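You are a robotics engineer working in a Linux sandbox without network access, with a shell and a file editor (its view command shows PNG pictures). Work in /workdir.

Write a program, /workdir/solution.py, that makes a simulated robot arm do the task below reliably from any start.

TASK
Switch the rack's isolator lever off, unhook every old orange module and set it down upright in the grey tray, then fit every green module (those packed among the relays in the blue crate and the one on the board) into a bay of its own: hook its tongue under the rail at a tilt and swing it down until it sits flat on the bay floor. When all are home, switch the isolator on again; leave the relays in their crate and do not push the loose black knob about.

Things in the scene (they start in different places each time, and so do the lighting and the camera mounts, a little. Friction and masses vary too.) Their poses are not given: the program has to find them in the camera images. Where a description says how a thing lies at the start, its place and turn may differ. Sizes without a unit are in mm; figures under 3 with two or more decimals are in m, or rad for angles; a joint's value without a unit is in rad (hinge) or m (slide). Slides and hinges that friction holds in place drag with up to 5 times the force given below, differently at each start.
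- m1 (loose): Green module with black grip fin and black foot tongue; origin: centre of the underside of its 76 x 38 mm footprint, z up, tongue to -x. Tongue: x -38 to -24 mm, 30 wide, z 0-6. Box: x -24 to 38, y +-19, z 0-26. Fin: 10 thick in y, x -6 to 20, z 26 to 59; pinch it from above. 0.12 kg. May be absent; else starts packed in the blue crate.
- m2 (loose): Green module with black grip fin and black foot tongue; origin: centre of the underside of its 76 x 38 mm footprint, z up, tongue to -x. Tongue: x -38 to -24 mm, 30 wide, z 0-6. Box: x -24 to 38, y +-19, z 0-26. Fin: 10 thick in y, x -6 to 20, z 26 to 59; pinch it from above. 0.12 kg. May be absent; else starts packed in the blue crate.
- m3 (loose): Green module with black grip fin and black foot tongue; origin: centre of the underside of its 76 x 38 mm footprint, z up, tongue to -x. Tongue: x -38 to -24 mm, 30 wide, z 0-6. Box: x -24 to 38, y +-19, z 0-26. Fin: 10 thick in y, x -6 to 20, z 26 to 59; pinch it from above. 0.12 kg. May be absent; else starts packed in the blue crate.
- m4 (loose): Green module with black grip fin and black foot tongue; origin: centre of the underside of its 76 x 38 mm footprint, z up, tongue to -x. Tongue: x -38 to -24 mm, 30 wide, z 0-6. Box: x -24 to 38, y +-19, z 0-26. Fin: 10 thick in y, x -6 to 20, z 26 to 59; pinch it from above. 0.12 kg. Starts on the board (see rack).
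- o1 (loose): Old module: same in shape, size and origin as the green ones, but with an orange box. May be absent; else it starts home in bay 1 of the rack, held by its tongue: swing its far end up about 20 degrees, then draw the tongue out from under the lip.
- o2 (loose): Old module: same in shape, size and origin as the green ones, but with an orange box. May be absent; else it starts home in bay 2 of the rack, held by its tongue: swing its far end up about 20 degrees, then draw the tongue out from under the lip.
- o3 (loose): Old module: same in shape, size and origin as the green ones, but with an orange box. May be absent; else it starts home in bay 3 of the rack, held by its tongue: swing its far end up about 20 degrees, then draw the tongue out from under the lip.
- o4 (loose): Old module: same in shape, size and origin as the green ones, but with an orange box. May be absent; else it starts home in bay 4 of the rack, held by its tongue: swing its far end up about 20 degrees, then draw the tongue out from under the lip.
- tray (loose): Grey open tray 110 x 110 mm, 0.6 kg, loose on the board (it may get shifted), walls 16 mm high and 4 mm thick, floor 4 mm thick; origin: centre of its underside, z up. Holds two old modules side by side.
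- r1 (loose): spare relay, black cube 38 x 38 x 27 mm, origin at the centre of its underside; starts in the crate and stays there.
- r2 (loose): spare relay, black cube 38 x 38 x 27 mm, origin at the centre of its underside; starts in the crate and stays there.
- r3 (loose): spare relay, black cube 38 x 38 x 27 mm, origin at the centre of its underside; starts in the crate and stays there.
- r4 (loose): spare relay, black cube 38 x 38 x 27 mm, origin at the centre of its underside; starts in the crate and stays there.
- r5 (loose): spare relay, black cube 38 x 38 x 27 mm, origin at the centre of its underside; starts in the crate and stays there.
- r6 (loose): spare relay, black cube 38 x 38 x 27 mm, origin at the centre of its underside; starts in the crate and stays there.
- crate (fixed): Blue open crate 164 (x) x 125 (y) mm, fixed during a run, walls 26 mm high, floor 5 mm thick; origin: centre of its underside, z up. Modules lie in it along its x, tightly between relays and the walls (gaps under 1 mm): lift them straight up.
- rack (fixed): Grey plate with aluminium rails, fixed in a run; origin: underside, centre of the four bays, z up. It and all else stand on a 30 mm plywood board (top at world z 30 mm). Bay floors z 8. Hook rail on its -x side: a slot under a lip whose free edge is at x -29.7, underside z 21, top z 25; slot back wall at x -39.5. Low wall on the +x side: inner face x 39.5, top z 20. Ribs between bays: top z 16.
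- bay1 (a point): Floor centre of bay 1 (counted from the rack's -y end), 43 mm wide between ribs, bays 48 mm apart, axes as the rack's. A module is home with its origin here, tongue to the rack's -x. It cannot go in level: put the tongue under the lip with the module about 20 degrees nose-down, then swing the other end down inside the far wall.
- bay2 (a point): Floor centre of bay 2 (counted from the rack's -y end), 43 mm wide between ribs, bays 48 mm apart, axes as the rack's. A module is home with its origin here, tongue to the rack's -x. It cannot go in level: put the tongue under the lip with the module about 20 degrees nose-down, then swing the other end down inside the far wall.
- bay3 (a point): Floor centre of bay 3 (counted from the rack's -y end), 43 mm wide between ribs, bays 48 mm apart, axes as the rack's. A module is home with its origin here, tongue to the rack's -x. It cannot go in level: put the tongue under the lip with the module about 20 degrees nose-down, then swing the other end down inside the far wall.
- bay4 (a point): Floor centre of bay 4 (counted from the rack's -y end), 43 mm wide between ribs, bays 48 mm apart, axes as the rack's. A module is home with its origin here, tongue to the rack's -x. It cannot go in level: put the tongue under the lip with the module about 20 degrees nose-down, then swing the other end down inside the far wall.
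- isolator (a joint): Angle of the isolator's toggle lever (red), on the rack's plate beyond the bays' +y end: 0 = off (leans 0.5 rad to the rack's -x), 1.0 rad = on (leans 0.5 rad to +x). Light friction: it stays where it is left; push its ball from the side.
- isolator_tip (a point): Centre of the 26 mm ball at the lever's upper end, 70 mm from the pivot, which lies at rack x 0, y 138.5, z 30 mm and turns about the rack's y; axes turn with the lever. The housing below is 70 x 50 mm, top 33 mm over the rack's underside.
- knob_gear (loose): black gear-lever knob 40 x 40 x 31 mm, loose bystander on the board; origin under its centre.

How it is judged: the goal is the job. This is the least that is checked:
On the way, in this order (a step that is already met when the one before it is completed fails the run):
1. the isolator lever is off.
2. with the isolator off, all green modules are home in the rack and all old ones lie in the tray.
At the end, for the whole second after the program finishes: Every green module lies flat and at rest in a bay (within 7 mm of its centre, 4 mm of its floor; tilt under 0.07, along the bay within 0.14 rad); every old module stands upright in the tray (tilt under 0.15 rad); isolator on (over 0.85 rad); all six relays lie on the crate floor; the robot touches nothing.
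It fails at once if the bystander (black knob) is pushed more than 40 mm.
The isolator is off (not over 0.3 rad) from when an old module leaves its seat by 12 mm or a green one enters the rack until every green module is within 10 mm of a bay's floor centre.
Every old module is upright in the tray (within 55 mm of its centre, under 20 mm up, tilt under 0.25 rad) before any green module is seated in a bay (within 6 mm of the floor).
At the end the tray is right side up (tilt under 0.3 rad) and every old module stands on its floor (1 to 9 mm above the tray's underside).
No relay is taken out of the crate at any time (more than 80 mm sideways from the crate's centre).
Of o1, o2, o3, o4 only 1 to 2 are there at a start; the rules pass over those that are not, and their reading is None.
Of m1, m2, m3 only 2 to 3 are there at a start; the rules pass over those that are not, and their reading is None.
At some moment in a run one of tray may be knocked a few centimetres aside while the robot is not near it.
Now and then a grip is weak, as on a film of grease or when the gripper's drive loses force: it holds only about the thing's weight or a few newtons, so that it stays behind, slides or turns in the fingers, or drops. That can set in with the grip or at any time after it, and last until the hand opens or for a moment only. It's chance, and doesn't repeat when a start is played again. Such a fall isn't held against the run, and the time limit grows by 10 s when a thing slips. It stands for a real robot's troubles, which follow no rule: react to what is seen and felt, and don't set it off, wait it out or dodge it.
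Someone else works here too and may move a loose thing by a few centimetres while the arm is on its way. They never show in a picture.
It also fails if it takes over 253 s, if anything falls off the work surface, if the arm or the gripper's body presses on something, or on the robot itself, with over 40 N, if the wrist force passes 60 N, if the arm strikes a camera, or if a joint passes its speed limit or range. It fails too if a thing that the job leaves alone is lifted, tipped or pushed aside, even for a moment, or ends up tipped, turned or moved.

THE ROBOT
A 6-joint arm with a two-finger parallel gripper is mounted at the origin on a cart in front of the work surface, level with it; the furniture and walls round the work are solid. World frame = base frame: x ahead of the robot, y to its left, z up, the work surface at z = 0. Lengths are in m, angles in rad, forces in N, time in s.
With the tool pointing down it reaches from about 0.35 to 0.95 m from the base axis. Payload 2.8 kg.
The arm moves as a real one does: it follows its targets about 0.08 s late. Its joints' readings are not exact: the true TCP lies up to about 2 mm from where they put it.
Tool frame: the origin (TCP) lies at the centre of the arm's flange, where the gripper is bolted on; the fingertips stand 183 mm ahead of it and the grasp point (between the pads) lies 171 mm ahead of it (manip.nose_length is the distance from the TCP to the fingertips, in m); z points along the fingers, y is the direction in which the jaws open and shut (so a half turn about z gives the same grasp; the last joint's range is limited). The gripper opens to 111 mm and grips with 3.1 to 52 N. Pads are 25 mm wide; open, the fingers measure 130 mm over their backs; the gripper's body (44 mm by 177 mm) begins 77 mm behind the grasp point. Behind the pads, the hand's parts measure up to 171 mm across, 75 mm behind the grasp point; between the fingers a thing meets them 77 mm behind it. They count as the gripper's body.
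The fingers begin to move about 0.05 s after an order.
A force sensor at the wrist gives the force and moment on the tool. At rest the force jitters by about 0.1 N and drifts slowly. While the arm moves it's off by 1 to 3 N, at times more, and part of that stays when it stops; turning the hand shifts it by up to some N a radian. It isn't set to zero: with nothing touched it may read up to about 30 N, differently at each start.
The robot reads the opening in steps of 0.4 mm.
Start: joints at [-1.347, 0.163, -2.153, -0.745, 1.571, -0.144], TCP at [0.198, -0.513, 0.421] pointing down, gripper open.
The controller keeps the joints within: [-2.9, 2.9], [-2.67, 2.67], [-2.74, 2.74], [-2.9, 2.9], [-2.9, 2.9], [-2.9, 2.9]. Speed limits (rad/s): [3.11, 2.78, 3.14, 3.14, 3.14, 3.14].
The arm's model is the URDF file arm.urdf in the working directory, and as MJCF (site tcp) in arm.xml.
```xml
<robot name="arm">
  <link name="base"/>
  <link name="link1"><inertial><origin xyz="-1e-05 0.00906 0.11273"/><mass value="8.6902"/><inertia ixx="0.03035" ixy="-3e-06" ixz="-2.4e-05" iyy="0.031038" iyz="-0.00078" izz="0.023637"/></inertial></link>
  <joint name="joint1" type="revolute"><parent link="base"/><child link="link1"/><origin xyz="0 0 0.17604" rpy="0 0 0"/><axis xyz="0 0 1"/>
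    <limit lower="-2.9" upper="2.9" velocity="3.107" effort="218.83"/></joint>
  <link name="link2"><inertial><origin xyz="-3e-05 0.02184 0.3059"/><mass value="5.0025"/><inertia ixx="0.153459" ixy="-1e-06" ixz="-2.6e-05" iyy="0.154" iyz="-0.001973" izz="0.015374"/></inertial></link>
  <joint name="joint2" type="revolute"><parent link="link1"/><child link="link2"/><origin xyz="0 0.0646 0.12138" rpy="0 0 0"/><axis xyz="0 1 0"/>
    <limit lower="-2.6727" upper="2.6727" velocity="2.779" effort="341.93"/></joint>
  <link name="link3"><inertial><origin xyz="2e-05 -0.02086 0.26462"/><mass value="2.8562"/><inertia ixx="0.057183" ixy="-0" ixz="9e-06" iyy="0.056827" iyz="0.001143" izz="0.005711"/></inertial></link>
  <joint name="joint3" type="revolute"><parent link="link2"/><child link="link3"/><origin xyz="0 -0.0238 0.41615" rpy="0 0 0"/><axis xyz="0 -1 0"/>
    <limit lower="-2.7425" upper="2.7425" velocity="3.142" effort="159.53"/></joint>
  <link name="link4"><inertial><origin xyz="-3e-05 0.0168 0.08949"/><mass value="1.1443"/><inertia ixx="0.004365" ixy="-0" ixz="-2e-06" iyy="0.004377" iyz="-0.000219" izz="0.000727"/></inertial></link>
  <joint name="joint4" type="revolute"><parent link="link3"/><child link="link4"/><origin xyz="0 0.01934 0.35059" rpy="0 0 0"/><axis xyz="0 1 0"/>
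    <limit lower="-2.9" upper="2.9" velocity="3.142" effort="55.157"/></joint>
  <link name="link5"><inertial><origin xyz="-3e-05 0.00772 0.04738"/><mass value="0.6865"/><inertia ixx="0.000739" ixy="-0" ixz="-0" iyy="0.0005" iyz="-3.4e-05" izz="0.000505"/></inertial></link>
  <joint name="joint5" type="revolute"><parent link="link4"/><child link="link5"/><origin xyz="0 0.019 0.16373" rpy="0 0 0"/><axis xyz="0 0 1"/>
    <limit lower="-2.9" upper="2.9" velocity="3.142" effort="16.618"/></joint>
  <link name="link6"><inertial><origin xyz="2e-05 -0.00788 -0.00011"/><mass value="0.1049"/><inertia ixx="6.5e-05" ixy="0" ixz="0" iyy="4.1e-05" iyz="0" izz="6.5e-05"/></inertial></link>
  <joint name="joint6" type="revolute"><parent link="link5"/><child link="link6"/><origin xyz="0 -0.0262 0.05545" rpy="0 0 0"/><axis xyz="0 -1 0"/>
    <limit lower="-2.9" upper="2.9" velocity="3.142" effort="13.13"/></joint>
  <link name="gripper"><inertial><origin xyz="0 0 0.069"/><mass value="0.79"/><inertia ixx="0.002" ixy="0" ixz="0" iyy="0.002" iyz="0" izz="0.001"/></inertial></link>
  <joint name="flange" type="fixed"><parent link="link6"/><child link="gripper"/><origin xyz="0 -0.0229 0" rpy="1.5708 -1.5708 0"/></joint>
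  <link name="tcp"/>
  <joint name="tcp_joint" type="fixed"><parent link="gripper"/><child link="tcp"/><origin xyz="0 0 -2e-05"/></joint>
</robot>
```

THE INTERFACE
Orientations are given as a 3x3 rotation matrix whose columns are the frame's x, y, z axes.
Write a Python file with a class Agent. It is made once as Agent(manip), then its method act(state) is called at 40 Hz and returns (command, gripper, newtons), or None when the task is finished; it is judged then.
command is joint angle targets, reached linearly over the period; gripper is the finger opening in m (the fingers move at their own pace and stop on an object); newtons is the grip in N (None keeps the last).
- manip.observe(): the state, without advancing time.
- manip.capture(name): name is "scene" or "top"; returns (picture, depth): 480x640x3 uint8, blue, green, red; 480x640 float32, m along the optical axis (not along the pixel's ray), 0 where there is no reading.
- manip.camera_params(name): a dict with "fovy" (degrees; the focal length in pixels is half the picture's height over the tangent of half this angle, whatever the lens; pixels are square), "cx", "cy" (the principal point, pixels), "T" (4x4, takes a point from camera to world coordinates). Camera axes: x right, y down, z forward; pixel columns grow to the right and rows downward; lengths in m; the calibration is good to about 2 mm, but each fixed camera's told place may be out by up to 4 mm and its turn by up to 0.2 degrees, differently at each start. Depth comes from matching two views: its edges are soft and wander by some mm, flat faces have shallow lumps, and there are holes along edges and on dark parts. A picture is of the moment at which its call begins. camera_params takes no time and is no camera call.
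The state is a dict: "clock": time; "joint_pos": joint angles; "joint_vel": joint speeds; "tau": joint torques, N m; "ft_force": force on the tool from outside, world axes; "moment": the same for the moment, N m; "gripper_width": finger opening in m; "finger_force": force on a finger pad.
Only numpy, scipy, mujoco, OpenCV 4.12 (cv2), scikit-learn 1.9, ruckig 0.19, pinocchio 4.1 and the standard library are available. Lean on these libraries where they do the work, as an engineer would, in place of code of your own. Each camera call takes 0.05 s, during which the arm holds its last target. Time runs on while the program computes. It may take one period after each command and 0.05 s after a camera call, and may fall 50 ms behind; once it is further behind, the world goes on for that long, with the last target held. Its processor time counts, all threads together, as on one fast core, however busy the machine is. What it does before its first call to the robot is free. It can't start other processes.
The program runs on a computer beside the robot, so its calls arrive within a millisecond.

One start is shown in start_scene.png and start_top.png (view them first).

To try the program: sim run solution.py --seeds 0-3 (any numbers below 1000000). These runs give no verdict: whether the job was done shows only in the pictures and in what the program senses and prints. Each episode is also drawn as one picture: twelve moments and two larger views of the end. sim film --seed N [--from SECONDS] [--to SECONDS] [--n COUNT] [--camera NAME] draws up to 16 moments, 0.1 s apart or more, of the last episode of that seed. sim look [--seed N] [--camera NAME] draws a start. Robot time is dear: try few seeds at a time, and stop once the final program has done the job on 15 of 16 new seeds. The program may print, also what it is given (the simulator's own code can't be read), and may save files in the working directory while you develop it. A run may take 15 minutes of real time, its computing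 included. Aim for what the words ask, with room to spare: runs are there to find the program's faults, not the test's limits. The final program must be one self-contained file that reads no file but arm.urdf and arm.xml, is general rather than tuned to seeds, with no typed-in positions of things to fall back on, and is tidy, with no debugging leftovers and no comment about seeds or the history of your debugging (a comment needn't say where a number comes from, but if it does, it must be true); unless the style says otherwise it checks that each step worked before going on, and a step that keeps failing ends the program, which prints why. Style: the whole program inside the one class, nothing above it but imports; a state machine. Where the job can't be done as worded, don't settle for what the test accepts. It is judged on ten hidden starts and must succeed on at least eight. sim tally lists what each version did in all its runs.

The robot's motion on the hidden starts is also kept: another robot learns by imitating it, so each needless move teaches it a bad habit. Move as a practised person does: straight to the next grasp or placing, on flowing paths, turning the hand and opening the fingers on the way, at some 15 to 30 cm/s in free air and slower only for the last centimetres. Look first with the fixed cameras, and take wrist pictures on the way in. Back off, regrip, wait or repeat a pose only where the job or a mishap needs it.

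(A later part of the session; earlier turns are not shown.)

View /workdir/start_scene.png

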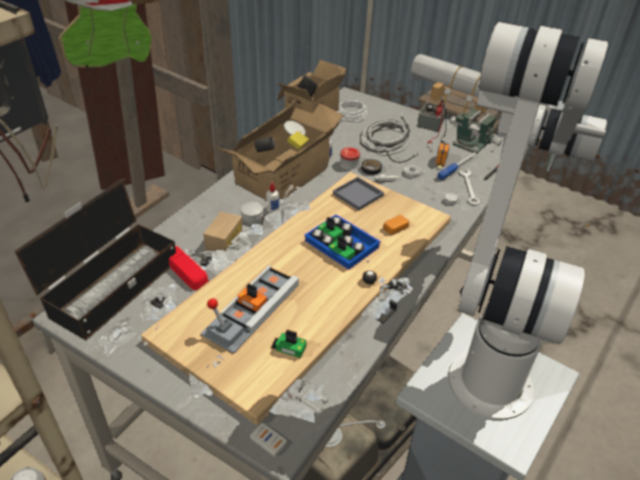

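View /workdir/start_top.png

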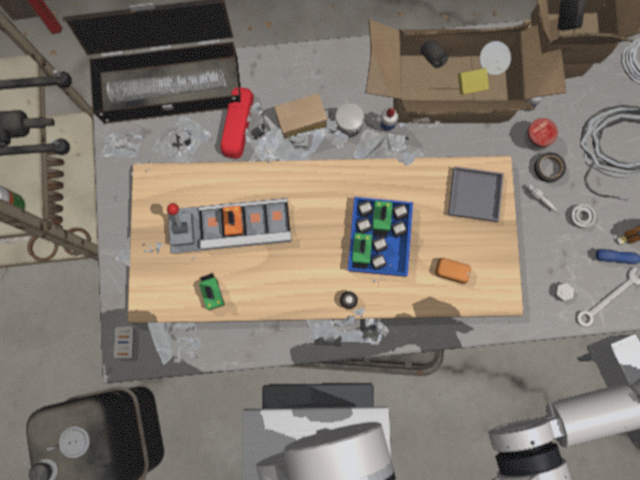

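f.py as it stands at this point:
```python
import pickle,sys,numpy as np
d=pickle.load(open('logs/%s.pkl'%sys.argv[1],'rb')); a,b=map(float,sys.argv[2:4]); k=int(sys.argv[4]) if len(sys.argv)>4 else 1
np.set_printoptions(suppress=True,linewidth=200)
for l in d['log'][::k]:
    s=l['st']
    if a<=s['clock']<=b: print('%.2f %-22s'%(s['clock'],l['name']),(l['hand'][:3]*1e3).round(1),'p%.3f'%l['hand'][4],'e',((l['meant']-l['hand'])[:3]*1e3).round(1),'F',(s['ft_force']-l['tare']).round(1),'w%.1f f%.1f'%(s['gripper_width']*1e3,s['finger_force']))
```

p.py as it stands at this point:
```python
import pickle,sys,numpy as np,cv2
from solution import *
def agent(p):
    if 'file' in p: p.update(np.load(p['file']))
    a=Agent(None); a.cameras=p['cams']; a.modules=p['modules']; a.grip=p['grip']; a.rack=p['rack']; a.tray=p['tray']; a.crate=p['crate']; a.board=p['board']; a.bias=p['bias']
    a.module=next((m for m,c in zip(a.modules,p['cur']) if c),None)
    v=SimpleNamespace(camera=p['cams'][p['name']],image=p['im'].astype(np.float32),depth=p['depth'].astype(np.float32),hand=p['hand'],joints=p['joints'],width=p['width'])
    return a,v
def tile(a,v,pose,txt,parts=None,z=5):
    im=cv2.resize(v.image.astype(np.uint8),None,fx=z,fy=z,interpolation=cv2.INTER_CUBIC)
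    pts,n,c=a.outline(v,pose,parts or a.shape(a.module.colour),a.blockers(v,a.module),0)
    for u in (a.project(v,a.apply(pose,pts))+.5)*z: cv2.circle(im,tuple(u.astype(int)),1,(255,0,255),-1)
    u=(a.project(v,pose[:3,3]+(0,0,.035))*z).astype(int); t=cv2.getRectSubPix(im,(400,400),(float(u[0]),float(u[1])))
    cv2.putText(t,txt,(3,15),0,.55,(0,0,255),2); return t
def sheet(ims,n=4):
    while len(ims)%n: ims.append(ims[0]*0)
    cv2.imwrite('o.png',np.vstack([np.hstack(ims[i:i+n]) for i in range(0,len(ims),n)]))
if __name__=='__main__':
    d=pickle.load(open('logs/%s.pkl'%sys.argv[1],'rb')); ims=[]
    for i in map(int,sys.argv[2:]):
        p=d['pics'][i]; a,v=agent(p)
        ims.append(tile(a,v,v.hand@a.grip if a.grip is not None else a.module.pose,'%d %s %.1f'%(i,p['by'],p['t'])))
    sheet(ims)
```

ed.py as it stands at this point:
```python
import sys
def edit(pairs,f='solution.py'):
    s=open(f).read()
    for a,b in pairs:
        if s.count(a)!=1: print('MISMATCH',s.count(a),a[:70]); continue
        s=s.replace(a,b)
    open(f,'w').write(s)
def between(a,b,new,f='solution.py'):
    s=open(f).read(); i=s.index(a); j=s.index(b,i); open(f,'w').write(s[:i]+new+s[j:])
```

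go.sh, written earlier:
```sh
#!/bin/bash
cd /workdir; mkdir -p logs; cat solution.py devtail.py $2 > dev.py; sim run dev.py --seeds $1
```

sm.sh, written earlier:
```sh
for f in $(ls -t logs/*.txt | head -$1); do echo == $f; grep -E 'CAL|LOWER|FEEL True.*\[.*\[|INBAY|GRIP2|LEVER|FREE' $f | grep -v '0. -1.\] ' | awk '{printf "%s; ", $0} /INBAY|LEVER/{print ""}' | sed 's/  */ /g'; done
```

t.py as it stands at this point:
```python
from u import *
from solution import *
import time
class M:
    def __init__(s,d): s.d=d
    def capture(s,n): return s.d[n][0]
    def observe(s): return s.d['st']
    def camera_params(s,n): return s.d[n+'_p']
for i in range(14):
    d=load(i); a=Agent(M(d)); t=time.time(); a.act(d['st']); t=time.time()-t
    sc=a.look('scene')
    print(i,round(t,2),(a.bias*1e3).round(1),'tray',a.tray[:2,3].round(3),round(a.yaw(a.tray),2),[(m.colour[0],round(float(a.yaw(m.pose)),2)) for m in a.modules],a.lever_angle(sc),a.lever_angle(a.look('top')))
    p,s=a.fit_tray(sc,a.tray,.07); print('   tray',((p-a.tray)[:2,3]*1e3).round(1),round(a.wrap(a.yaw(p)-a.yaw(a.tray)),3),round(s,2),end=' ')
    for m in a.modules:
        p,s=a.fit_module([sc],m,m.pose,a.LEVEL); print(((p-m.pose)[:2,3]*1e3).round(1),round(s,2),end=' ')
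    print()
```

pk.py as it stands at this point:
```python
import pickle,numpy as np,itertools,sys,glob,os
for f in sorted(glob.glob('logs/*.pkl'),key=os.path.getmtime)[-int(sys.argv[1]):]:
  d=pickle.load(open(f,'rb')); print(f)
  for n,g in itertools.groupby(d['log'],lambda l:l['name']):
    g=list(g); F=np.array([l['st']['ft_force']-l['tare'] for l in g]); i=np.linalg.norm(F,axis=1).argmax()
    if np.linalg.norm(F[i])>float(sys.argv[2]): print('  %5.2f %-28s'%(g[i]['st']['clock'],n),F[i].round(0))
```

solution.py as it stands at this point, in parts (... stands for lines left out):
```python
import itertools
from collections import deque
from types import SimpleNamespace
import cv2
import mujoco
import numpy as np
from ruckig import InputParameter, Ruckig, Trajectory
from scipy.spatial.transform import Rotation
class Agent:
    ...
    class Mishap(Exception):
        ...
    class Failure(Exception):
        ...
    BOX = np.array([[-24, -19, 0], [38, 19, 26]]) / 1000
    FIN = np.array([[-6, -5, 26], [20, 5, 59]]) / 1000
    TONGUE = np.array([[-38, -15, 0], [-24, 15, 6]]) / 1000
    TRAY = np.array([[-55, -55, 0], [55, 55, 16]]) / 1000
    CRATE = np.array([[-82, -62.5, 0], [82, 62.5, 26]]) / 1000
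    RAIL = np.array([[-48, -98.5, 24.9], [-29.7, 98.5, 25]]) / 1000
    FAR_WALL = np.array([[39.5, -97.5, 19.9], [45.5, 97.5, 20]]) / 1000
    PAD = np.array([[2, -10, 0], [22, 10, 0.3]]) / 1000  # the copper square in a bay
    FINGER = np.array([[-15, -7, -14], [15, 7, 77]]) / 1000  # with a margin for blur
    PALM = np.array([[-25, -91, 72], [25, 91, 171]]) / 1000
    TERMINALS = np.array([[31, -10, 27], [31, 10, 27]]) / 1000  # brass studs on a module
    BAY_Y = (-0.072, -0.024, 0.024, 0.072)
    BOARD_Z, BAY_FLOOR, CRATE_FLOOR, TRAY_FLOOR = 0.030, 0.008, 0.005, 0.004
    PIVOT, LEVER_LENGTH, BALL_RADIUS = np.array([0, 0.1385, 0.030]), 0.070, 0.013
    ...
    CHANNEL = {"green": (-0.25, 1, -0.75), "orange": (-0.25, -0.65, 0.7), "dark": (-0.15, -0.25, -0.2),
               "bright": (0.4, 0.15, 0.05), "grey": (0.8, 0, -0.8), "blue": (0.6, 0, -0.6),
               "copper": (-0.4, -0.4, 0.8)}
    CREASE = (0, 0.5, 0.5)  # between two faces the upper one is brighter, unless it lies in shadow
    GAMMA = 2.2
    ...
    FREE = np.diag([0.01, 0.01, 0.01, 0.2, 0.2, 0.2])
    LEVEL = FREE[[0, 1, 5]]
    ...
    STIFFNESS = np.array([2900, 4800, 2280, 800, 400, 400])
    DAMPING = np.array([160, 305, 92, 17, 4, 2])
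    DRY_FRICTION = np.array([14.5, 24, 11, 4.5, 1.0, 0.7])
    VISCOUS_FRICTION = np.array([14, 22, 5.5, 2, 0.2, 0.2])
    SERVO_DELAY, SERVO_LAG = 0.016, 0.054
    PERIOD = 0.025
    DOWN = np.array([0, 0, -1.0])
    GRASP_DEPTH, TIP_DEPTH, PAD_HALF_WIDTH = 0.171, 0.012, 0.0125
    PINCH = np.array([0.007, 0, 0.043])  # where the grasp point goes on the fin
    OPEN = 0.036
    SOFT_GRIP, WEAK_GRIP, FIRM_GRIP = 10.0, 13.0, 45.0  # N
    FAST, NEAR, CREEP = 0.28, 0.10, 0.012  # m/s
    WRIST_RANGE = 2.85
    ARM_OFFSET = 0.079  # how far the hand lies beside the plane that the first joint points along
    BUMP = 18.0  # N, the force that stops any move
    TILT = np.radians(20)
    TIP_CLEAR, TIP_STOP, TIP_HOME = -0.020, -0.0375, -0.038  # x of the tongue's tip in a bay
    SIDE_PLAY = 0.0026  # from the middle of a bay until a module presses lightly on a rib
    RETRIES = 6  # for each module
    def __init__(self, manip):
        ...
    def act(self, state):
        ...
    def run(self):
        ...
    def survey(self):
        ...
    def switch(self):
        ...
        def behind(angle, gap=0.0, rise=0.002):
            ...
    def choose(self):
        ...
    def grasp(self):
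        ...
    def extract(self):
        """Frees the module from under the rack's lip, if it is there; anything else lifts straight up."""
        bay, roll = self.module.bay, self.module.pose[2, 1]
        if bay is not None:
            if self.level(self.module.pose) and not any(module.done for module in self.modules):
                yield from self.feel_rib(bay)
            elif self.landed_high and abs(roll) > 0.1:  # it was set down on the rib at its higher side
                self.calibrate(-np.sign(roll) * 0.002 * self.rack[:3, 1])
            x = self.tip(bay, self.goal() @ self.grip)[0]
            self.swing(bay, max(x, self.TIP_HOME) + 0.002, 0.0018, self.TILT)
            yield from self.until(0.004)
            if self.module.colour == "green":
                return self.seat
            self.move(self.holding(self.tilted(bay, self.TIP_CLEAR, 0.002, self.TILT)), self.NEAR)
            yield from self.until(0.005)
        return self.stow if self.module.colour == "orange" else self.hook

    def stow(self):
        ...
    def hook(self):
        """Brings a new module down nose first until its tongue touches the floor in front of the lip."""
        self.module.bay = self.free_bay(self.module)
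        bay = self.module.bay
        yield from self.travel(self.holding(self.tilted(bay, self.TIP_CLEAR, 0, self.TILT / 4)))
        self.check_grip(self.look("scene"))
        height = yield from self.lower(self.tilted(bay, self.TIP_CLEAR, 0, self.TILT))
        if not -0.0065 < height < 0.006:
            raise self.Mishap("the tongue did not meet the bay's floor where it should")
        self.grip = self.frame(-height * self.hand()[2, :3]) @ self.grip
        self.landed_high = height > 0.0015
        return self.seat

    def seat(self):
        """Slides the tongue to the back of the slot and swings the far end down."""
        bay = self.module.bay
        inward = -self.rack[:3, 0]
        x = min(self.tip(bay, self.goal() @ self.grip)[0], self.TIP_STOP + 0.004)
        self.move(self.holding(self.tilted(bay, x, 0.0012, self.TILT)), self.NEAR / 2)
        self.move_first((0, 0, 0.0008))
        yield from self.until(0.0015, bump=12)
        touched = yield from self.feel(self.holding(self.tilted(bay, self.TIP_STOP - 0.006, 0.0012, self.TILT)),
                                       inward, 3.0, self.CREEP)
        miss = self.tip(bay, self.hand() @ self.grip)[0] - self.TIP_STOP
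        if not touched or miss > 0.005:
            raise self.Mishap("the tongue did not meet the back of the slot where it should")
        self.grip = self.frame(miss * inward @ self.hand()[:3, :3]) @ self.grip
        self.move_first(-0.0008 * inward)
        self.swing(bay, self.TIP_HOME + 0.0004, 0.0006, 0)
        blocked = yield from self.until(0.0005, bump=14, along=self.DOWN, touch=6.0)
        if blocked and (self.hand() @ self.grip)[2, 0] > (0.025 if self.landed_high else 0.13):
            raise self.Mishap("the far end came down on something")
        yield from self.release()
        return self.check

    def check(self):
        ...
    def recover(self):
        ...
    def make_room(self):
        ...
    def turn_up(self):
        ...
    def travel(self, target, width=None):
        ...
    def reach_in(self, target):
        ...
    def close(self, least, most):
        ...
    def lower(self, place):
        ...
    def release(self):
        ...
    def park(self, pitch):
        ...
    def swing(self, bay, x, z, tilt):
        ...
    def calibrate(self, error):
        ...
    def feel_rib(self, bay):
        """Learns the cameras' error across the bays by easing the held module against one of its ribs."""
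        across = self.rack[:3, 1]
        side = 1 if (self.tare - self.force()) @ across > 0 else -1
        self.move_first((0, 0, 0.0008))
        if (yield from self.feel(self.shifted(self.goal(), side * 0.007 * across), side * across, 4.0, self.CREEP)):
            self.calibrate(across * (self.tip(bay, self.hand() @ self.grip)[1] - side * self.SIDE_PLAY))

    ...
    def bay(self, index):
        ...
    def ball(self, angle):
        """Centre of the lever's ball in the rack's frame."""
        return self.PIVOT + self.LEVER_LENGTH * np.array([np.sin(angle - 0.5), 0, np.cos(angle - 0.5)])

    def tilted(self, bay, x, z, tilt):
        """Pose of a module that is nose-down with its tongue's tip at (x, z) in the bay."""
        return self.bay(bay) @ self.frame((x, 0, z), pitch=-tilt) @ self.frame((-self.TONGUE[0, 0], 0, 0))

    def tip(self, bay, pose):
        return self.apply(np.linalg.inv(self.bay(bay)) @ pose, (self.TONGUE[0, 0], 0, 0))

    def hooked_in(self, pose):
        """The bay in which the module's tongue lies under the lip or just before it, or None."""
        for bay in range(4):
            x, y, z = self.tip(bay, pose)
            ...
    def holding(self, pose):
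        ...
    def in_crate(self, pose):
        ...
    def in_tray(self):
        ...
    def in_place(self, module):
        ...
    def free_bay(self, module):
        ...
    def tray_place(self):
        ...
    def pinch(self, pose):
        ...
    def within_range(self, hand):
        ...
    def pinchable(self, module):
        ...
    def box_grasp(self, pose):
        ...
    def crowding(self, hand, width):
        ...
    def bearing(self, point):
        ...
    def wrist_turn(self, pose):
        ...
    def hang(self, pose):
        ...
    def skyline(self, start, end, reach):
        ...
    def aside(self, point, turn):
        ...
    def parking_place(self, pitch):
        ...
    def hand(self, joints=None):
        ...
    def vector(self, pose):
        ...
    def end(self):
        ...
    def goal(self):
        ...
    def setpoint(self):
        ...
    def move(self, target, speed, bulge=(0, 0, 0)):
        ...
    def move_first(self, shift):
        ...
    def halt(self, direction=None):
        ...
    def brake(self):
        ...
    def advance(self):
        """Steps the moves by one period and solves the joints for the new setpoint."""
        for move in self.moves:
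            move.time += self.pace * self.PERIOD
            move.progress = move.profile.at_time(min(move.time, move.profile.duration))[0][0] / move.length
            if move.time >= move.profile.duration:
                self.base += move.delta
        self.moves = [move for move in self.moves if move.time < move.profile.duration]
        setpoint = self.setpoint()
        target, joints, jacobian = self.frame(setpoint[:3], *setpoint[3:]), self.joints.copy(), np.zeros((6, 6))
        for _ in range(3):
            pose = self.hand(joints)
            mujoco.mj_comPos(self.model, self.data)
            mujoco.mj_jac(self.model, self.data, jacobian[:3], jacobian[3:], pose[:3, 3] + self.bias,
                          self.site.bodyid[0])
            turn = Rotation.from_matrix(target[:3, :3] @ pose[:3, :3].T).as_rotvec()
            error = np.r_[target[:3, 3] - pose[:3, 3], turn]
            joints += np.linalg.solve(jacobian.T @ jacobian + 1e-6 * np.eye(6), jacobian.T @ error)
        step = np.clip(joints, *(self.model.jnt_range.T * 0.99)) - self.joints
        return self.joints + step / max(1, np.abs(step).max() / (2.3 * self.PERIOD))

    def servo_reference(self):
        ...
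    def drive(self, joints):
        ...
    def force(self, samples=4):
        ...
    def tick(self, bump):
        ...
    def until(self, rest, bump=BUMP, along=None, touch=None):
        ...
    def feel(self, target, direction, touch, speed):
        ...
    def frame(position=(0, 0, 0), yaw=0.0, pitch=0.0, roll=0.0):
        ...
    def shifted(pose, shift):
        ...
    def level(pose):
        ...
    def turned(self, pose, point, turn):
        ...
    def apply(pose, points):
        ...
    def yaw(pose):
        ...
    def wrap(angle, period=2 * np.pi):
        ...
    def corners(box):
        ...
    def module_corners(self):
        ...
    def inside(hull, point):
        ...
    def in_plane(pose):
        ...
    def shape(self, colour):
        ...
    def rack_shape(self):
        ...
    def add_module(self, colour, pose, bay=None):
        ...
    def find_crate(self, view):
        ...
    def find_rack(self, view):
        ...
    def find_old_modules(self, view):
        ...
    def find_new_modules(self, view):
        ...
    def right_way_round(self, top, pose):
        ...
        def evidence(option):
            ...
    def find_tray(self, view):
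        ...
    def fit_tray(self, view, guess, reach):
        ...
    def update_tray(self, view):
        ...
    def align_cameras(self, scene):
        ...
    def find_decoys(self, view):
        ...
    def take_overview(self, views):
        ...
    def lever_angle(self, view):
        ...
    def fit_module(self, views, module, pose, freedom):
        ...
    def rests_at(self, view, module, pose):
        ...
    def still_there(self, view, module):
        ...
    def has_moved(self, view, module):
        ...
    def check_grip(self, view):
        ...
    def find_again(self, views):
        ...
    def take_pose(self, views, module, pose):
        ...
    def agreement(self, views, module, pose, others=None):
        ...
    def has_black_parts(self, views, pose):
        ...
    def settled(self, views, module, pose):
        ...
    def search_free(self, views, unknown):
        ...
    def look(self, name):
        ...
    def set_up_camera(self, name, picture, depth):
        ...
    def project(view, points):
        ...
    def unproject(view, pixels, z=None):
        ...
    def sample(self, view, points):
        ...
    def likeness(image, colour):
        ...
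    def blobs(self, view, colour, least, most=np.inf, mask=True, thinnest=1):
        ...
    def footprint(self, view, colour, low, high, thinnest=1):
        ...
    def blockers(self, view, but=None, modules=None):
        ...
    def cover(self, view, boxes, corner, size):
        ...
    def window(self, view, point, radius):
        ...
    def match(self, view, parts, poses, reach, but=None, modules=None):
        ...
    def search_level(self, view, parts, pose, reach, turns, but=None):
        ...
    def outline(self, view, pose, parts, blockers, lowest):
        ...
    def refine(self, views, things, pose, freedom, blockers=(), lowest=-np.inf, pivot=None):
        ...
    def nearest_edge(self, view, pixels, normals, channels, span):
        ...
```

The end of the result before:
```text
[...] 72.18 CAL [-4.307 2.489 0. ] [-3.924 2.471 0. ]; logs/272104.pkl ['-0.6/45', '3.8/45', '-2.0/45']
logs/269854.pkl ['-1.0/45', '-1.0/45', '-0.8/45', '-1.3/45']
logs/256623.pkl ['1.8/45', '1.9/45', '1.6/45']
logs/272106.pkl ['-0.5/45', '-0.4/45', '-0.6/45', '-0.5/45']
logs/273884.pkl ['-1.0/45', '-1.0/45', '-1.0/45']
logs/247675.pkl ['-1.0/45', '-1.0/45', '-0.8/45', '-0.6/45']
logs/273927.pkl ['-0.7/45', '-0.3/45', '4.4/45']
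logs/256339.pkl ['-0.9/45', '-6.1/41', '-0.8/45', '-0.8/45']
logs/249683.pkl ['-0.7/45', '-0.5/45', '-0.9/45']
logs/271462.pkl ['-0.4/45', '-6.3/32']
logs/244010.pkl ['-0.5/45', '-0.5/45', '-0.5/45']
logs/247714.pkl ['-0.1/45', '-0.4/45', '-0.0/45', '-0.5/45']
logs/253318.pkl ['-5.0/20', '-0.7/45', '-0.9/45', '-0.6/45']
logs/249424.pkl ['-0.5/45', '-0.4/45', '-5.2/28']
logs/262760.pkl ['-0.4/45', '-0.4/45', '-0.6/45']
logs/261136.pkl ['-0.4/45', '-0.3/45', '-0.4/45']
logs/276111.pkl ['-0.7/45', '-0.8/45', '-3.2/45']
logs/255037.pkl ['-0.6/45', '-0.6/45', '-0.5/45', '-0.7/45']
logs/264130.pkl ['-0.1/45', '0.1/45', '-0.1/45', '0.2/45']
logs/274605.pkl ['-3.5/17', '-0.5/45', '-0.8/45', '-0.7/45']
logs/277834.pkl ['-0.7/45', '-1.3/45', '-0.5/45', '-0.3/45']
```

```bash
cd /workdir && python f.py 277834 20.9 21.4; echo; python f.py 277834 36.5 36.9; echo; python f.py 277834 54.3 55.9 2;  echo; python f.py 277834 44.2 45.7 3; echo; python f.py 277834 65.5 66.7 2
```

```text
20.91 hook/lower/lower/feel/feel [461.6 141.5  94.5] p-0.350 e [-0.4  0.2  0.1] F [-0.3 -0.5  0.6] w9.7 f44.8
20.93 hook/lower/lower/feel/feel [461.6 141.5  94.2] p-0.350 e [-0.4  0.2  0. ] F [-0.3 -0.2  0.6] w9.7 f44.8
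20.96 hook/lower/lower/feel/feel [461.6 141.5  94. ] p-0.350 e [-0.4  0.2  0. ] F [-0.3 -0.2  0.4] w9.7 f44.8
20.98 hook/lower/lower/feel/feel [461.6 141.5  93.7] p-0.350 e [-0.4  0.2  0. ] F [-0.  -0.3  0.3] w9.7 f44.8
21.01 hook/lower/lower/feel/feel [461.6 141.5  93.4] p-0.350 e [-0.4  0.2  0. ] F [-0.3 -0.3  0.5] w9.7 f44.8
21.03 hook/lower/lower/feel/feel [461.6 141.5  93.1] p-0.350 e [-0.4  0.2  0. ] F [ 0.1 -0.4  2.2] w9.7 f44.8
21.06 seat                   [461.7 141.5  92.9] p-0.351 e [-0.5  0.1 -0.2] F [-1.3 -0.7  5.9] w9.7 f44.8
21.08 seat                   [461.8 141.5  92.9] p-0.351 e [-0.6  0.1 -0.3] F [-1.  -0.5  9.8] w9.7 f44.8
21.11 seat                   [461.8 141.6  92.9] p-0.351 e [-0.6  0.1 -0. ] F [-1.6 -0.5  4.3] w9.7 f44.8
21.13 seat                   [461.9 141.6  93. ] p-0.352 e [-0.7  0.1  0.2] F [ 1.4 -0.1  5.4] w9.7 f44.8
21.16 seat                   [461.8 141.5  93. ] p-0.351 e [-0.7  0.1  0.4] F [1.5 0.2 6. ] w9.7 f44.8
21.18 seat                   [461.5 141.5  92.9] p-0.351 e [-0.5  0.2  0.6] F [1.6 0.1 8.1] w9.7 f44.8
21.21 seat                   [461.1 141.6  92.8] p-0.350 e [-0.2  0.1  0.8] F [ 2.5  0.2 11. ] w9.7 f44.8
21.23 recover/release        [460.6 141.6  92.8] p-0.350 e [-0.1  0.1  0.9] F [ 2.7 -0.2 12.1] w9.7 f44.8
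21.26 recover/release        [460.3 141.7  92.8] p-0.349 e [-0.1 -0.   0.9] F [ 0.2 -0.   9.5] w9.7 f44.8
21.28 recover/release        [460.4 141.7  93. ] p-0.349 e [ 0.  -0.   0.8] F [-1.  -0.  -0.2] w9.7 f44.8
21.31 recover/release        [460.5 141.7  93.3] p-0.350 e [ 0.1 -0.1  0.5] F [-0.3 -0.1  1.8] w10.8 f0.0
21.33 recover/release        [460.5 141.7  93.2] p-0.349 e [ 0.2 -0.   0.6] F [ 0.2 -0.4  1.5] w12.6 f0.0
21.36 recover/release        [460.4 141.7  93. ] p-0.348 e [ 0.4 -0.   0.8] F [-0.3 -0.4  0.7] w14.8 f0.0
21.38 recover                [460.3 141.7  92.9] p-0.347 e [ 0.5 -0.   0.8] F [-0.4 -0.3  0.6] w17.3 f0.0

36.51 hook/lower/lower/feel/feel [462.6  93.5  91.9] p-0.255 e [-0.5  0.1 -0. ] F [ 0.2  0.4 -0.9] w9.7 f45.0
36.53 hook/lower/lower/feel/feel [462.6  93.5  91.6] p-0.255 e [-0.5  0.1 -0. ] F [ 0.5  0.5 -1.2] w9.7 f45.0
36.56 hook/lower/lower/feel/feel [462.6  93.5  91.3] p-0.255 e [-0.5  0.1  0. ] F [ 0.5  0.3 -1.2] w9.7 f45.0
36.58 hook/lower/lower/feel/feel [462.6  93.5  91. ] p-0.255 e [-0.5  0.1  0. ] F [ 0.2  0.4 -1.2] w9.7 f45.0
36.61 hook/lower/lower/feel/feel [462.6  93.5  90.7] p-0.255 e [-0.5  0.1  0. ] F [ 0.3  0.2 -1.1] w9.7 f45.0
36.63 hook/lower/lower/feel/feel [462.6  93.5  90.4] p-0.255 e [-0.5  0.1  0. ] F [ 0.4  0.1 -0.9] w9.7 f45.0
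36.66 seat                   [462.7  93.5  90.2] p-0.256 e [-0.6  0.1 -0.1] F [-0.4 -0.2  3.9] w9.7 f45.0
36.68 seat                   [462.8  93.5  90.1] p-0.256 e [-0.7  0.1 -0.2] F [-0.6 -0.4  7.8] w9.7 f45.0
36.71 seat                   [462.8  93.5  90.1] p-0.256 e [-0.6  0.1  0. ] F [-1.9 -0.2  3.9] w9.7 f45.0
36.73 seat                   [462.9  93.5  90.2] p-0.257 e [-0.8  0.1  0.2] F [1.4 0.1 4.3] w9.7 f45.0
36.76 seat                   [462.8  93.5  90.2] p-0.257 e [-0.7  0.1  0.4] F [ 1.7 -0.1  4.3] w9.7 f45.0
36.78 seat                   [462.5  93.5  90.2] p-0.256 e [-0.5  0.1  0.6] F [1.5 0.2 5.5] w9.7 f45.0
36.81 seat                   [462.1  93.5  90.1] p-0.255 e [-0.3  0.1  0.8] F [ 2.6 -0.4  8.3] w9.7 f45.0
36.83 recover/release        [461.6  93.5  90. ] p-0.255 e [-0.1  0.1  0.9] F [ 3.3  0.1 11.6] w9.7 f45.0
36.86 recover/release        [461.3  93.6  90. ] p-0.254 e [-0.1  0.1  1. ] F [1.  0.7 9.3] w9.7 f45.0
36.88 recover/release        [461.3  93.6  90.2] p-0.254 e [0.  0.  0.8] F [-1.1  0.3 -0.8] w9.7 f45.0

54.30 hook/lower/lower/feel/feel [456.8  45.8  93.8] p-0.350 e [-0.3  0.   0. ] F [0.2 0.1 0.4] w9.7 f45.0
54.35 hook/lower/lower/feel/feel [456.8  45.8  93.2] p-0.350 e [-0.3  0.   0. ] F [ 0.  -0.1  0.4] w9.7 f45.0
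54.40 seat                   [456.9  45.8  92.9] p-0.351 e [-0.4  0.  -0.2] F [ 0.1 -0.1  8.1] w9.7 f45.0
54.45 seat                   [456.9  45.8  93. ] p-0.351 e [-0.5  0.   0.3] F [ 1.4 -0.1  5. ] w9.7 f45.0
54.50 seat                   [456.5  45.8  93. ] p-0.350 e [-0.2 -0.   0.7] F [ 1.7 -0.2  7.4] w9.7 f45.0
54.55 seat                   [455.7  45.9  92.9] p-0.349 e [ 0.2 -0.1  0.9] F [1.4 0.3 7. ] w9.7 f45.0
54.60 seat                   [454.6  46.   93.1] p-0.348 e [ 0.2 -0.1  0.8] F [0.6 0.2 0.4] w9.7 f45.0
54.65 seat                   [453.1  46.2  93.5] p-0.348 e [ 0.3 -0.2  0.4] F [0.5 0.2 0. ] w9.7 f45.0
54.70 seat                   [451.2  46.3  94. ] p-0.349 e [ 0.4 -0.3 -0.1] F [-0.3  0.5  0.5] w9.7 f45.0
54.75 seat                   [450.5  46.1  94.5] p-0.352 e [-0.1 -0.1 -0.3] F [-0.1  0.5  0.3] w9.7 f45.0
54.80 seat                   [450.8  45.9  95. ] p-0.358 e [-0.7  0.1 -0.4] F [0.1 0.2 0.6] w9.7 f45.0
54.85 seat/feel/feel         [450.8  45.9  95.3] p-0.362 e [-0.7  0.1 -0.3] F [0.3 0.  0. ] w9.7 f45.0
54.90 seat/feel/feel         [450.2  45.9  95.4] p-0.364 e [-0.1  0.  -0.1] F [-0.1  0.4 -0.3] w9.7 f45.0
54.95 seat/feel/feel         [450.   45.9  95.4] p-0.365 e [ 0.1 -0.   0.1] F [ 0.4  0.4 -0.1] w9.7 f45.0
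55.00 seat/feel/feel         [449.9  46.   95.3] p-0.366 e [ 0.3 -0.1  0.4] F [ 0.1  0.5 -0.2] w9.7 f45.0
55.05 seat/feel/feel         [449.9  45.9  95.3] p-0.368 e [ 0.3 -0.1  0.5] F [-0.1  0.5 -0.2] w9.7 f45.0
55.10 seat/feel/feel         [450.   45.9  95.5] p-0.370 e [ 0.3 -0.1  0.4] F [-0.1  0.7 -0. ] w9.7 f45.0
55.15 seat/feel/feel         [450.1  45.9  95.7] p-0.372 e [ 0.2 -0.1  0.3] F [-0.3  0.6  0.1] w9.7 f45.0
55.20 seat/feel/feel         [450.1  45.9  95.9] p-0.373 e [ 0.2 -0.1  0.2] F [-0.1  0.7 -0.3] w9.7 f45.0
55.25 seat/feel/feel         [450.2  45.9  96.1] p-0.375 e [ 0.2 -0.1  0.1] F [-0.1  0.7 -0.5] w9.7 f45.0
55.30 seat/feel/feel         [450.2  45.9  96.2] p-0.377 e [ 0.2 -0.1  0.1] F [-0.1  0.4 -0.4] w9.7 f45.0
55.35 seat/feel/feel         [450.2  45.9  96.2] p-0.378 e [ 0.2 -0.2  0.2] F [-0.1 -0.  -0.6] w9.7 f45.0
55.40 seat/feel/feel         [450.2  45.9  96.3] p-0.380 e [ 0.2 -0.2  0.2] F [ 0.   0.1 -0.5] w9.7 f45.0
55.45 seat/feel/feel         [450.2  45.9  96.4] p-0.381 e [ 0.2 -0.2  0.2] F [-0.3  0.2 -0.6] w9.7 f45.0
55.50 seat/feel/feel         [450.2  45.9  96.4] p-0.383 e [ 0.2 -0.2  0.2] F [ 0.   0.2 -0.7] w9.7 f45.0
55.55 seat/feel/feel         [450.2  45.9  96.5] p-0.384 e [ 0.2 -0.2  0.2] F [ 0.3  0.3 -0.3] w9.7 f45.0
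55.60 seat/feel/feel         [450.3  45.9  96.6] p-0.386 e [ 0.2 -0.2  0.2] F [ 0.3  0.4 -0.2] w9.7 f45.0
55.65 seat/feel/feel         [450.3  45.9  96.7] p-0.388 e [ 0.2 -0.3  0.2] F [ 0.3  0.3 -0.2] w9.7 f45.0
55.70 seat/feel/feel         [450.3  45.9  96.8] p-0.389 e [ 0.2 -0.3  0.2] F [-0.   0.4 -0.2] w9.7 f45.0
55.75 seat/feel/feel         [450.3  45.9  96.9] p-0.391 e [ 0.2 -0.3  0.2] F [ 0.3  0.5 -0.1] w9.7 f45.0
55.80 seat/feel/feel         [450.3  45.9  97. ] p-0.392 e [ 0.2 -0.3  0.1] F [0.3 0.6 0.1] w9.7 f45.0
55.85 recover/release        [450.3  45.9  97. ] p-0.392 e [ 0.2 -0.3  0.1] F [ 0.   0.5 -0.2] w9.7 f45.0
55.90 recover/release        [450.3  45.9  97.1] p-0.392 e [ 0.1 -0.3  0.1] F [0.2 0.2 1.5] w10.8 f0.0

44.26 seat                   [457.2  93.8  96.5] p-0.331 e [ 0.2  0.  -0.3] F [ 0.1 -0.4 -1.8] w9.7 f45.0
44.33 seat                   [456.1  93.8  96.3] p-0.340 e [0.6 0.  0.7] F [ 0.5 -1.1 -1.5] w9.7 f45.0
44.41 seat                   [454.7  93.9  95.9] p-0.344 e [ 0.9 -0.   1.3] F [ 1.  -0.6 -1.4] w9.7 f45.0
44.48 seat                   [452.9  93.8  96.1] p-0.346 e [0.8 0.2 0.9] F [ 0.6 -0.4 -0.7] w9.7 f45.0
44.56 seat                   [450.6  93.8  96.3] p-0.348 e [0.5 0.3 0.4] F [ 0.4 -0.6 -0.9] w9.7 f45.0
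44.63 seat/feel/feel         [448.2  94.2  96.4] p-0.349 e [ 0.3  0.  -0.1] F [-0.1 -0.2 -0.9] w9.7 f45.0
44.71 seat/feel/feel         [446.6  94.5  96.3] p-0.349 e [ 0.3 -0.2 -0.2] F [-0.  -0.4 -0.9] w9.7 f45.0
44.78 seat/feel/feel         [445.3  94.4  95.8] p-0.348 e [ 0.5 -0.1  0.2] F [ 0.4  0.3 -1.6] w9.7 f45.0
44.86 seat/feel/feel         [444.3  94.4  95.5] p-0.347 e [0.6 0.  0.5] F [ 0.4  0.5 -1.2] w9.7 f45.0
44.93 seat/feel/feel         [443.4  94.3  95.6] p-0.348 e [0.5 0.2 0.4] F [ 0.2  0.1 -0.9] w9.7 f45.0
45.01 seat/feel/feel         [442.5  94.6  95.7] p-0.348 e [ 0.5 -0.1  0.3] F [ 0.2 -0.  -1. ] w9.7 f45.0
45.08 seat/feel/feel         [441.6  94.6  95.8] p-0.348 e [ 0.5 -0.   0.2] F [ 0.4  0.2 -0.8] w9.7 f45.0
45.16 seat/feel/feel         [440.8  94.5  95.8] p-0.348 e [0.4 0.  0.2] F [ 1.3  0.1 -1.1] w9.7 f45.0
45.23 seat/feel/feel         [440.6  94.5  95.9] p-0.350 e [0.  0.1 0.1] F [ 0.3  0.1 -1.3] w9.7 f45.0
45.31 seat/feel/feel         [440.7  94.7  96.1] p-0.352 e [-0.1 -0.   0.2] F [ 0.3 -0.3 -1.1] w9.7 f45.0
45.38 seat/feel/feel         [440.7  95.   96.3] p-0.354 e [-0.1 -0.2  0.2] F [-0.2 -0.  -1.2] w9.7 f45.0
45.46 seat/feel/feel         [440.8  95.1  96.5] p-0.357 e [-0.1 -0.1  0.1] F [ 0.1 -0.2 -0.9] w9.7 f45.0
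45.53 seat/feel/feel         [440.9  95.1  96.7] p-0.359 e [-0.2 -0.   0.1] F [-0.  -0.3 -1. ] w9.7 f45.0
45.61 recover/release        [441.   95.1  96.9] p-0.360 e [-0.2  0.   0.1] F [ 0.1 -0.2 -1.1] w9.7 f45.0
45.68 recover/release        [441.   95.1  96.9] p-0.360 e [-0.2  0.   0.1] F [ 0.3 -0.1  0.2] w10.8 f0.0

65.51 hook/lower/lower/feel/feel [464.4 189.4  94.7] p-0.350 e [-0.5  0.2  0. ] F [-0.4  0.1 -0.7] w9.7 f45.0
65.56 hook/lower/lower/feel/feel [464.4 189.4  94.1] p-0.350 e [-0.5  0.2 -0. ] F [-0.7 -0.1 -0.6] w9.7 f45.0
65.61 hook/lower/lower/feel/feel [464.4 189.4  93.5] p-0.350 e [-0.6  0.2 -0.1] F [-0.3 -0.2  1.9] w9.7 f45.0
65.66 seat                   [464.6 189.4  93.4] p-0.352 e [-0.8  0.2 -0.4] F [-1.2 -0.6  9.4] w9.7 f45.0
65.71 seat                   [464.7 189.4  93.5] p-0.352 e [-0.9  0.2  0.1] F [0.8 0.1 3.9] w9.7 f45.0
65.76 seat                   [464.2 189.5  93.6] p-0.351 e [-0.5  0.1  0.4] F [0.3 0.2 1.6] w9.7 f45.0
65.81 seat                   [463.1 189.7  93.7] p-0.350 e [ 0.2 -0.1  0.5] F [-0.3 -0.1  0.1] w9.7 f45.0
65.86 seat                   [461.6 189.8  93.3] p-0.348 e [ 0.7 -0.1  0.9] F [ 1.3 -0.3  6.5] w9.7 f45.0
65.91 seat                   [460.1 189.8  93.5] p-0.347 e [ 0.7 -0.1  0.8] F [ 0.  -0.4  0.2] w9.7 f45.0
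65.96 seat                   [458.2 189.9  94. ] p-0.348 e [ 0.7 -0.1  0.4] F [-0.7 -0.4  0. ] w9.7 f45.0
66.01 seat                   [456.3 190.   94.5] p-0.349 e [ 0.6 -0.  -0.1] F [-0.7 -0.2 -0. ] w9.7 f45.0
66.06 seat                   [454.3 190.1  94.7] p-0.349 e [ 0.5 -0.  -0.2] F [-0.7  0.1  0. ] w9.7 f45.0
66.11 seat/feel/feel         [452.5 190.1  94.6] p-0.349 e [ 0.5 -0.  -0. ] F [-0.8  0.2 -1. ] w9.7 f45.0
66.16 seat/feel/feel         [451.1 190.2  94.5] p-0.349 e [ 0.6 -0.1  0.1] F [-1.   0.4 -0.8] w9.7 f45.0
66.21 seat/feel/feel         [450.1 190.3  94.3] p-0.348 e [ 0.7 -0.1  0.3] F [-0.5 -0.5 -0.6] w9.7 f45.0
66.26 seat/feel/feel         [449.3 190.4  94.2] p-0.348 e [ 0.8 -0.2  0.5] F [-0.3 -0.3 -0.6] w9.7 f45.0
66.31 seat/feel/feel         [448.7 190.5  94.1] p-0.348 e [ 0.8 -0.2  0.5] F [-0.3 -0.6 -0.5] w9.7 f45.0
66.36 seat/feel/feel         [448.1 190.4  94.2] p-0.348 e [ 0.7 -0.1  0.5] F [-0.3 -0.2 -0.3] w9.7 f45.0
66.41 seat/feel/feel         [447.6 190.4  94.3] p-0.348 e [ 0.6 -0.   0.4] F [ 0.  -0.1 -0.3] w9.7 f45.0
66.46 seat/feel/feel         [447.  190.4  94.3] p-0.348 e [ 0.6 -0.   0.3] F [-0.4  0.  -0.2] w9.7 f45.0
66.51 seat                   [446.5 190.5  94.4] p-0.349 e [ 0.5 -0.1  0.2] F [ 3.3 -0.6 -1.3] w9.7 f45.0
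66.56 seat                   [446.5 190.5  94.7] p-0.349 e [ 0.4 -0.1 -0. ] F [ 2.5  0.4 -1.5] w9.7 f45.0
66.61 seat                   [446.7 190.5  95. ] p-0.350 e [ 0.5 -0.1 -0.4] F [-0.5 -0.6 -0.1] w9.7 f45.0
66.66 seat                   [447.  190.6  94.7] p-0.347 e [ 0.4 -0.2 -0.1] F [-0.5 -0.6 -0.5] w9.7 f45.0
```

```bash
cd /workdir && cat > t9.py <<'E'
exec(open('t.py').read().split('for i in range')[0])
d=pickle.load(open('logs/277834.pkl','rb')); print(np.array([l['st']['joint_pos'] for l in d['log']]).min(0).round(3), d['pics'][2]['rack'][:2,3])
S=[]
for i in range(len(fs)):
    d=load(i); a=Agent(M(d)); a.act(d['st']); S.append((a.rack,a.tray,[m.pose for m in a.modules if m.colour=='green']))
pickle.dump(S,open('poses.pkl','wb'))
E
python t9.py; cat > t10.py <<'E'
from p import *
S=pickle.load(open('poses.pkl','rb')); a=Agent(None); print(a.model.jnt_range[2])
def ik(T):
    q=np.array([0,.4,-2.4,-1.2,1.57,0.]); q[0]=a.bearing(T[:3,3]); q[5]=a.wrist_turn(T); J=np.zeros((6,6))
    for _ in range(15):
        P=a.hand(q); mujoco.mj_comPos(a.model,a.data); mujoco.mj_jac(a.model,a.data,J[:3],J[3:],P[:3,3],a.site.bodyid[0])
        q+=.8*np.linalg.solve(J,np.r_[T[:3,3]-P[:3,3],Rotation.from_matrix(T[:3,:3]@P[:3,:3].T).as_rotvec()])
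    return q
print('rack x',np.percentile([s[0][0,3] for s in S],[0,5,25,50,100]).round(3))
for pre in (0,5,10,15,20):
    r=[]
    for rack,_,_ in S:
        a.rack=rack; r.append(min(ik(a.tilted(b,a.TIP_STOP-.008,.001,a.TILT)@a.frame(a.PINCH,pitch=np.radians(pre)))[2] for b in range(4)))
    r=np.array(r); g=np.array([ik(p@a.frame(a.PINCH,pitch=np.radians(pre)))[2] for s in S for p in s[2]])
    print(pre,np.percentile(r,[0,5,10,25,50]).round(3),'beyond',(r<-2.71).mean().round(2),'pick',np.sort(g)[:4].round(2))
print(min(ik(a.shifted(s[1],(0,0,.047)))[2] for s in S))
E
python t10.py
```

```text
[-1.347 -0.142 -2.716 -2.607  1.454 -1.397] [0.45305237 0.11803486]
[-2.7425  2.7425]
rack x [0.451 0.482 0.539 0.58  0.633]
0 [-2.721 -2.651 -2.614 -2.489 -2.395] beyond 0.01 pick [-2.68 -2.67 -2.67 -2.66]
5 [-2.712 -2.639 -2.6   -2.468 -2.375] beyond 0.01 pick [-2.72 -2.71 -2.71 -2.71]
10 [-2.687 -2.61  -2.573 -2.434 -2.342] beyond 0.0 pick [-2.75 -2.74 -2.74 -2.74]
15 [-2.648 -2.568 -2.533 -2.389 -2.297] beyond 0.0 pick [-2.77 -2.77 -2.77 -2.76]
20 [-2.598 -2.516 -2.481 -2.334 -2.241] beyond 0.0 pick [-2.79 -2.78 -2.78 -2.76]
-2.4563242847959823
```

```bash
cd /workdir && cat >> t10.py <<'E'
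print()
d=pickle.load(open('logs/277834.pkl','rb')); a.rack=d['pics'][2]['rack']
for extra in (0,-.008):
  for b in (0,1,2):
    f=lambda x,t: ik(a.shifted(a.tilted(b,x,.001,np.radians(t))@a.frame(a.PINCH),(-.0043+extra,0,0)))[2].round(3)
    print(extra,b,np.linalg.norm(a.bay(b)[:2,3]).round(3),'clear',f(-.02,20),'stop',[f(-.040,t) for t in (20,16,13,11,6,0)])
print(np.sort([min(np.linalg.norm((s[0]@a.frame((0,y,0)))[:2,3]) for y in a.BAY_Y) for s in S])[:12].round(3))
E
python t10.py | tail -8
```

```text

0 0 0.452 clear -2.696 stop [np.float64(-2.749), np.float64(-2.731), np.float64(-2.71), np.float64(-2.692), np.float64(-2.641), np.float64(-2.566)]
0 1 0.462 clear -2.666 stop [np.float64(-2.718), np.float64(-2.699), np.float64(-2.678), np.float64(-2.662), np.float64(-2.611), np.float64(-2.538)]
0 2 0.476 clear -2.623 stop [np.float64(-2.673), np.float64(-2.654), np.float64(-2.633), np.float64(-2.617), np.float64(-2.568), np.float64(-2.497)]
-0.008 0 0.452 clear -2.718 stop [np.float64(-2.771), np.float64(-2.753), np.float64(-2.732), np.float64(-2.715), np.float64(-2.664), np.float64(-2.589)]
-0.008 1 0.462 clear -2.687 stop [np.float64(-2.739), np.float64(-2.721), np.float64(-2.701), np.float64(-2.684), np.float64(-2.634), np.float64(-2.561)]
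-0.008 2 0.476 clear -2.643 stop [np.float64(-2.693), np.float64(-2.675), np.float64(-2.655), np.float64(-2.638), np.float64(-2.59), np.float64(-2.519)]
[0.457 0.475 0.476 0.479 0.486 0.487 0.487 0.489 0.495 0.497 0.497 0.497]
```

```bash
cd /workdir && cp solution.py v16.py && cat > e.py <<'E'
from ed import *
edit([
("self.model.jnt_range.T * 0.99)","self.model.jnt_range.T * 0.995)"),
("max(x, self.TIP_HOME) + 0.002, 0.0018, self.TILT)","max(x, self.TIP_HOME) + 0.002, 0.0018, self.slot_tilt(bay))"),
("""        bay = self.module.bay
        inward = -self.rack[:3, 0]
""","""        bay = self.module.bay
        inward, tilt = -self.rack[:3, 0], self.slot_tilt(bay)
"""),
("self.tilted(bay, x, 0.0012, self.TILT)","self.tilted(bay, x, 0.0012, tilt)"),
("""        self.move_first((0, 0, 0.0008))
        yield from self.until(0.0015, bump=12)
""","""        self.move_first((0, 0, 0.0013))
        yield from self.until(0.0015)
"""),
("self.TIP_STOP - 0.006, 0.0012, self.TILT)","self.TIP_STOP - 0.006, 0.0012, tilt)"),
("""    def tip(self, bay, pose):
""",'''    def slot_tilt(self, bay):
        """Tilt with the tongue deep in the slot: less near the robot, where the elbow cannot fold any further."""
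        distance = np.linalg.norm((self.bay(bay)[:3, 3] + self.bias)[:2])
        return np.interp(distance, (0.447, 0.48), (0.6 * self.TILT, self.TILT))

    def tip(self, bay, pose):
'''),
])
E
python e.py; ./go.sh 706,705; bash sm.sh 2; python pk.py 2 11; python - <<'E'
import pickle,glob,os,numpy as np
for f in sorted(glob.glob('logs/*.pkl'),key=os.path.getmtime)[-2:]:
    d=pickle.load(open(f,'rb')); print(np.array([l['st']['joint_pos'] for l in d['log']]).min(0).round(3), d['pics'][2]['rack'][:2,3]); L=d['log']
    print(['%.1f/%.0f'%(float(n.split()[-1]),min(L,key=lambda l:abs(l['st']['clock']-float(n.split()[0])+.05))['st']['finger_force']) for n in d['notes'] if 'LOWER' in n])
E
```

```text
seed 706: ran (66.08 s, 1.75 s of it while the program computed)
  peaks (forces smoothed over 0.04 s; joint_speed as a share of its limit): {'wrist_N': 33.35, 'joint_speed': 0.73}; upsets: ['tray knocked at 32.3 s']
  printed:
    31.0 s, seat: the hand met something.
    36.7 s, hook: the grip went weak on lifting.
    40.1 s, turn_up: the hand met something.
    key 277834 done [np.True_, True, True, True, True] tries [0, 2, 1, 0, 0] lever 1 bias [-3.9  2.5  0. ]
seed 705: ran (45.22 s, 0.27 s of it while the program computed)
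  peaks (forces smoothed over 0.04 s; joint_speed as a share of its limit): {'wrist_N': 15.71, 'joint_speed': 0.64}; upsets: ['m4 was moved 32 mm at 2.4 s', 'tray knocked at 33.6 s']
  printed:
    key 259693 done [np.True_, True, True, True] tries [0, 0, 0, 0] lever 1 bias [ 1.3 -2.6  0. ]
seed 705 drawn, picture: /workdir/pics/film_203_705.png
seed 706 drawn, picture: /workdir/pics/film_203_706.png
2 run
== logs/277834.txt
6.40 LEVER 0.0; 
6.40 CAL [-1.649 1.19 0. ] [-4.362 1.318 0. ]; 9.00 CAL [-4.362 1.318 0. ] [-4.306 2.496 0. ]; 13.12 GRIP2 [ -6.077 -0. -43.006] 0.0; 14.72 LOWER 0.107; 19.40 GRIP2 [ -6.501 -0. -43.021] -0.0; 21.05 LOWER -0.701; 21.98 FEEL True [-0.999 0.047 -0. ] [-38.023 0.092 1.209]; 23.65 INBAY True [-0.718 0.414] 0.722; 
27.60 GRIP2 [ -4.899 0. -40.621] 0.095; 29.23 LOWER -1.347; 30.23 FEEL True [-0.999 0.047 -0. ] [-36.705 0.042 1.403]; 42.44 FREE [ 0.509 -0.332 0.035 0.655 0.013 -0.017]; 48.19 GRIP2 [ -6.578 -0. -43.213] -0.0; 49.84 LOWER -0.732; 51.17 FEEL True [-0.999 0.047 -0. ] [-38.196 -0.153 1.021]; 52.57 INBAY True [-0.827 1.244] 0.8; 
56.44 GRIP2 [ -6.797 -0. -42.953] 0.0; 58.07 LOWER -0.261; 58.94 FEEL True [-0.999 0.047 -0. ] [-3.7358e+01 1.3000e-02 9.9600e-01]; 60.72 INBAY True [-0.532 -0.82 ] 0.704; 
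64.62 LEVER 1.01; 
64.62 CAL [-4.306 2.496 0. ] [-3.949 2.479 0. ]; == logs/259693.txt
6.55 LEVER -0.02; 
6.55 CAL [ 2.822 -0.891 0. ] [ 1.07 -0.644 0. ]; 9.55 CAL [ 1.07 -0.644 0. ] [ 0.81 -2.492 0. ]; 13.45 GRIP2 [ -6.964 -0. -43.067] -0.0; 15.07 LOWER -0.018; 19.48 GRIP2 [ -6.077 0. -43.023] 0.0; 21.12 LOWER -0.693; 22.05 FEEL True [-0.99 0.14 -0. ] [-37.791 0.104 1.236]; 23.82 INBAY True [ 0.263 -0.141] 0.977; 
27.90 GRIP2 [ -6.281 0. -42.911] -0.0; 29.55 LOWER -0.66; 30.45 FEEL True [-0.99 0.14 -0. ] [-37.683 0.152 0.848]; 32.23 INBAY True [0.084 0.094] 1.0; 
35.62 GRIP2 [ -7.409 -0. -42.934] 0.0; 37.02 LOWER 1.942; 38.00 FEEL True [-0.99 0.14 -0. ] [-38.212 0.234 1.676]; 39.77 INBAY True [-0.982 -0.489] 1.0; 
43.77 LEVER 1.0; 
43.77 CAL [ 0.81 -2.492 0. ] [ 1.275 -2.558 0. ]; logs/259693.pkl
  41.73 switch                       [-9.  1.  8.]
  43.02 switch                       [-16.  -1.  15.]
logs/277834.pkl
  21.15 seat                         [ 3.  0. 11.]
  31.00 recover/release              [-4.  0. 17.]
  40.12 recover/release              [-7.  2. 25.]
  40.17 recover                      [-8.  4. 38.]
  62.57 switch                       [-13.  -0.  12.]
  63.87 switch                       [-20.   0.  17.]
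[-1.347 -0.046 -2.557 -2.08   1.458 -0.709] [0.55607525 0.14129393]
['-0.0/45', '-0.7/45', '-0.7/45', '1.9/45']
[-1.347 -0.142 -2.711 -2.47   1.454 -1.396] [0.45305237 0.11803486]
['0.1/45', '-0.7/45', '-1.3/45', '-0.7/45', '-0.3/45']
```

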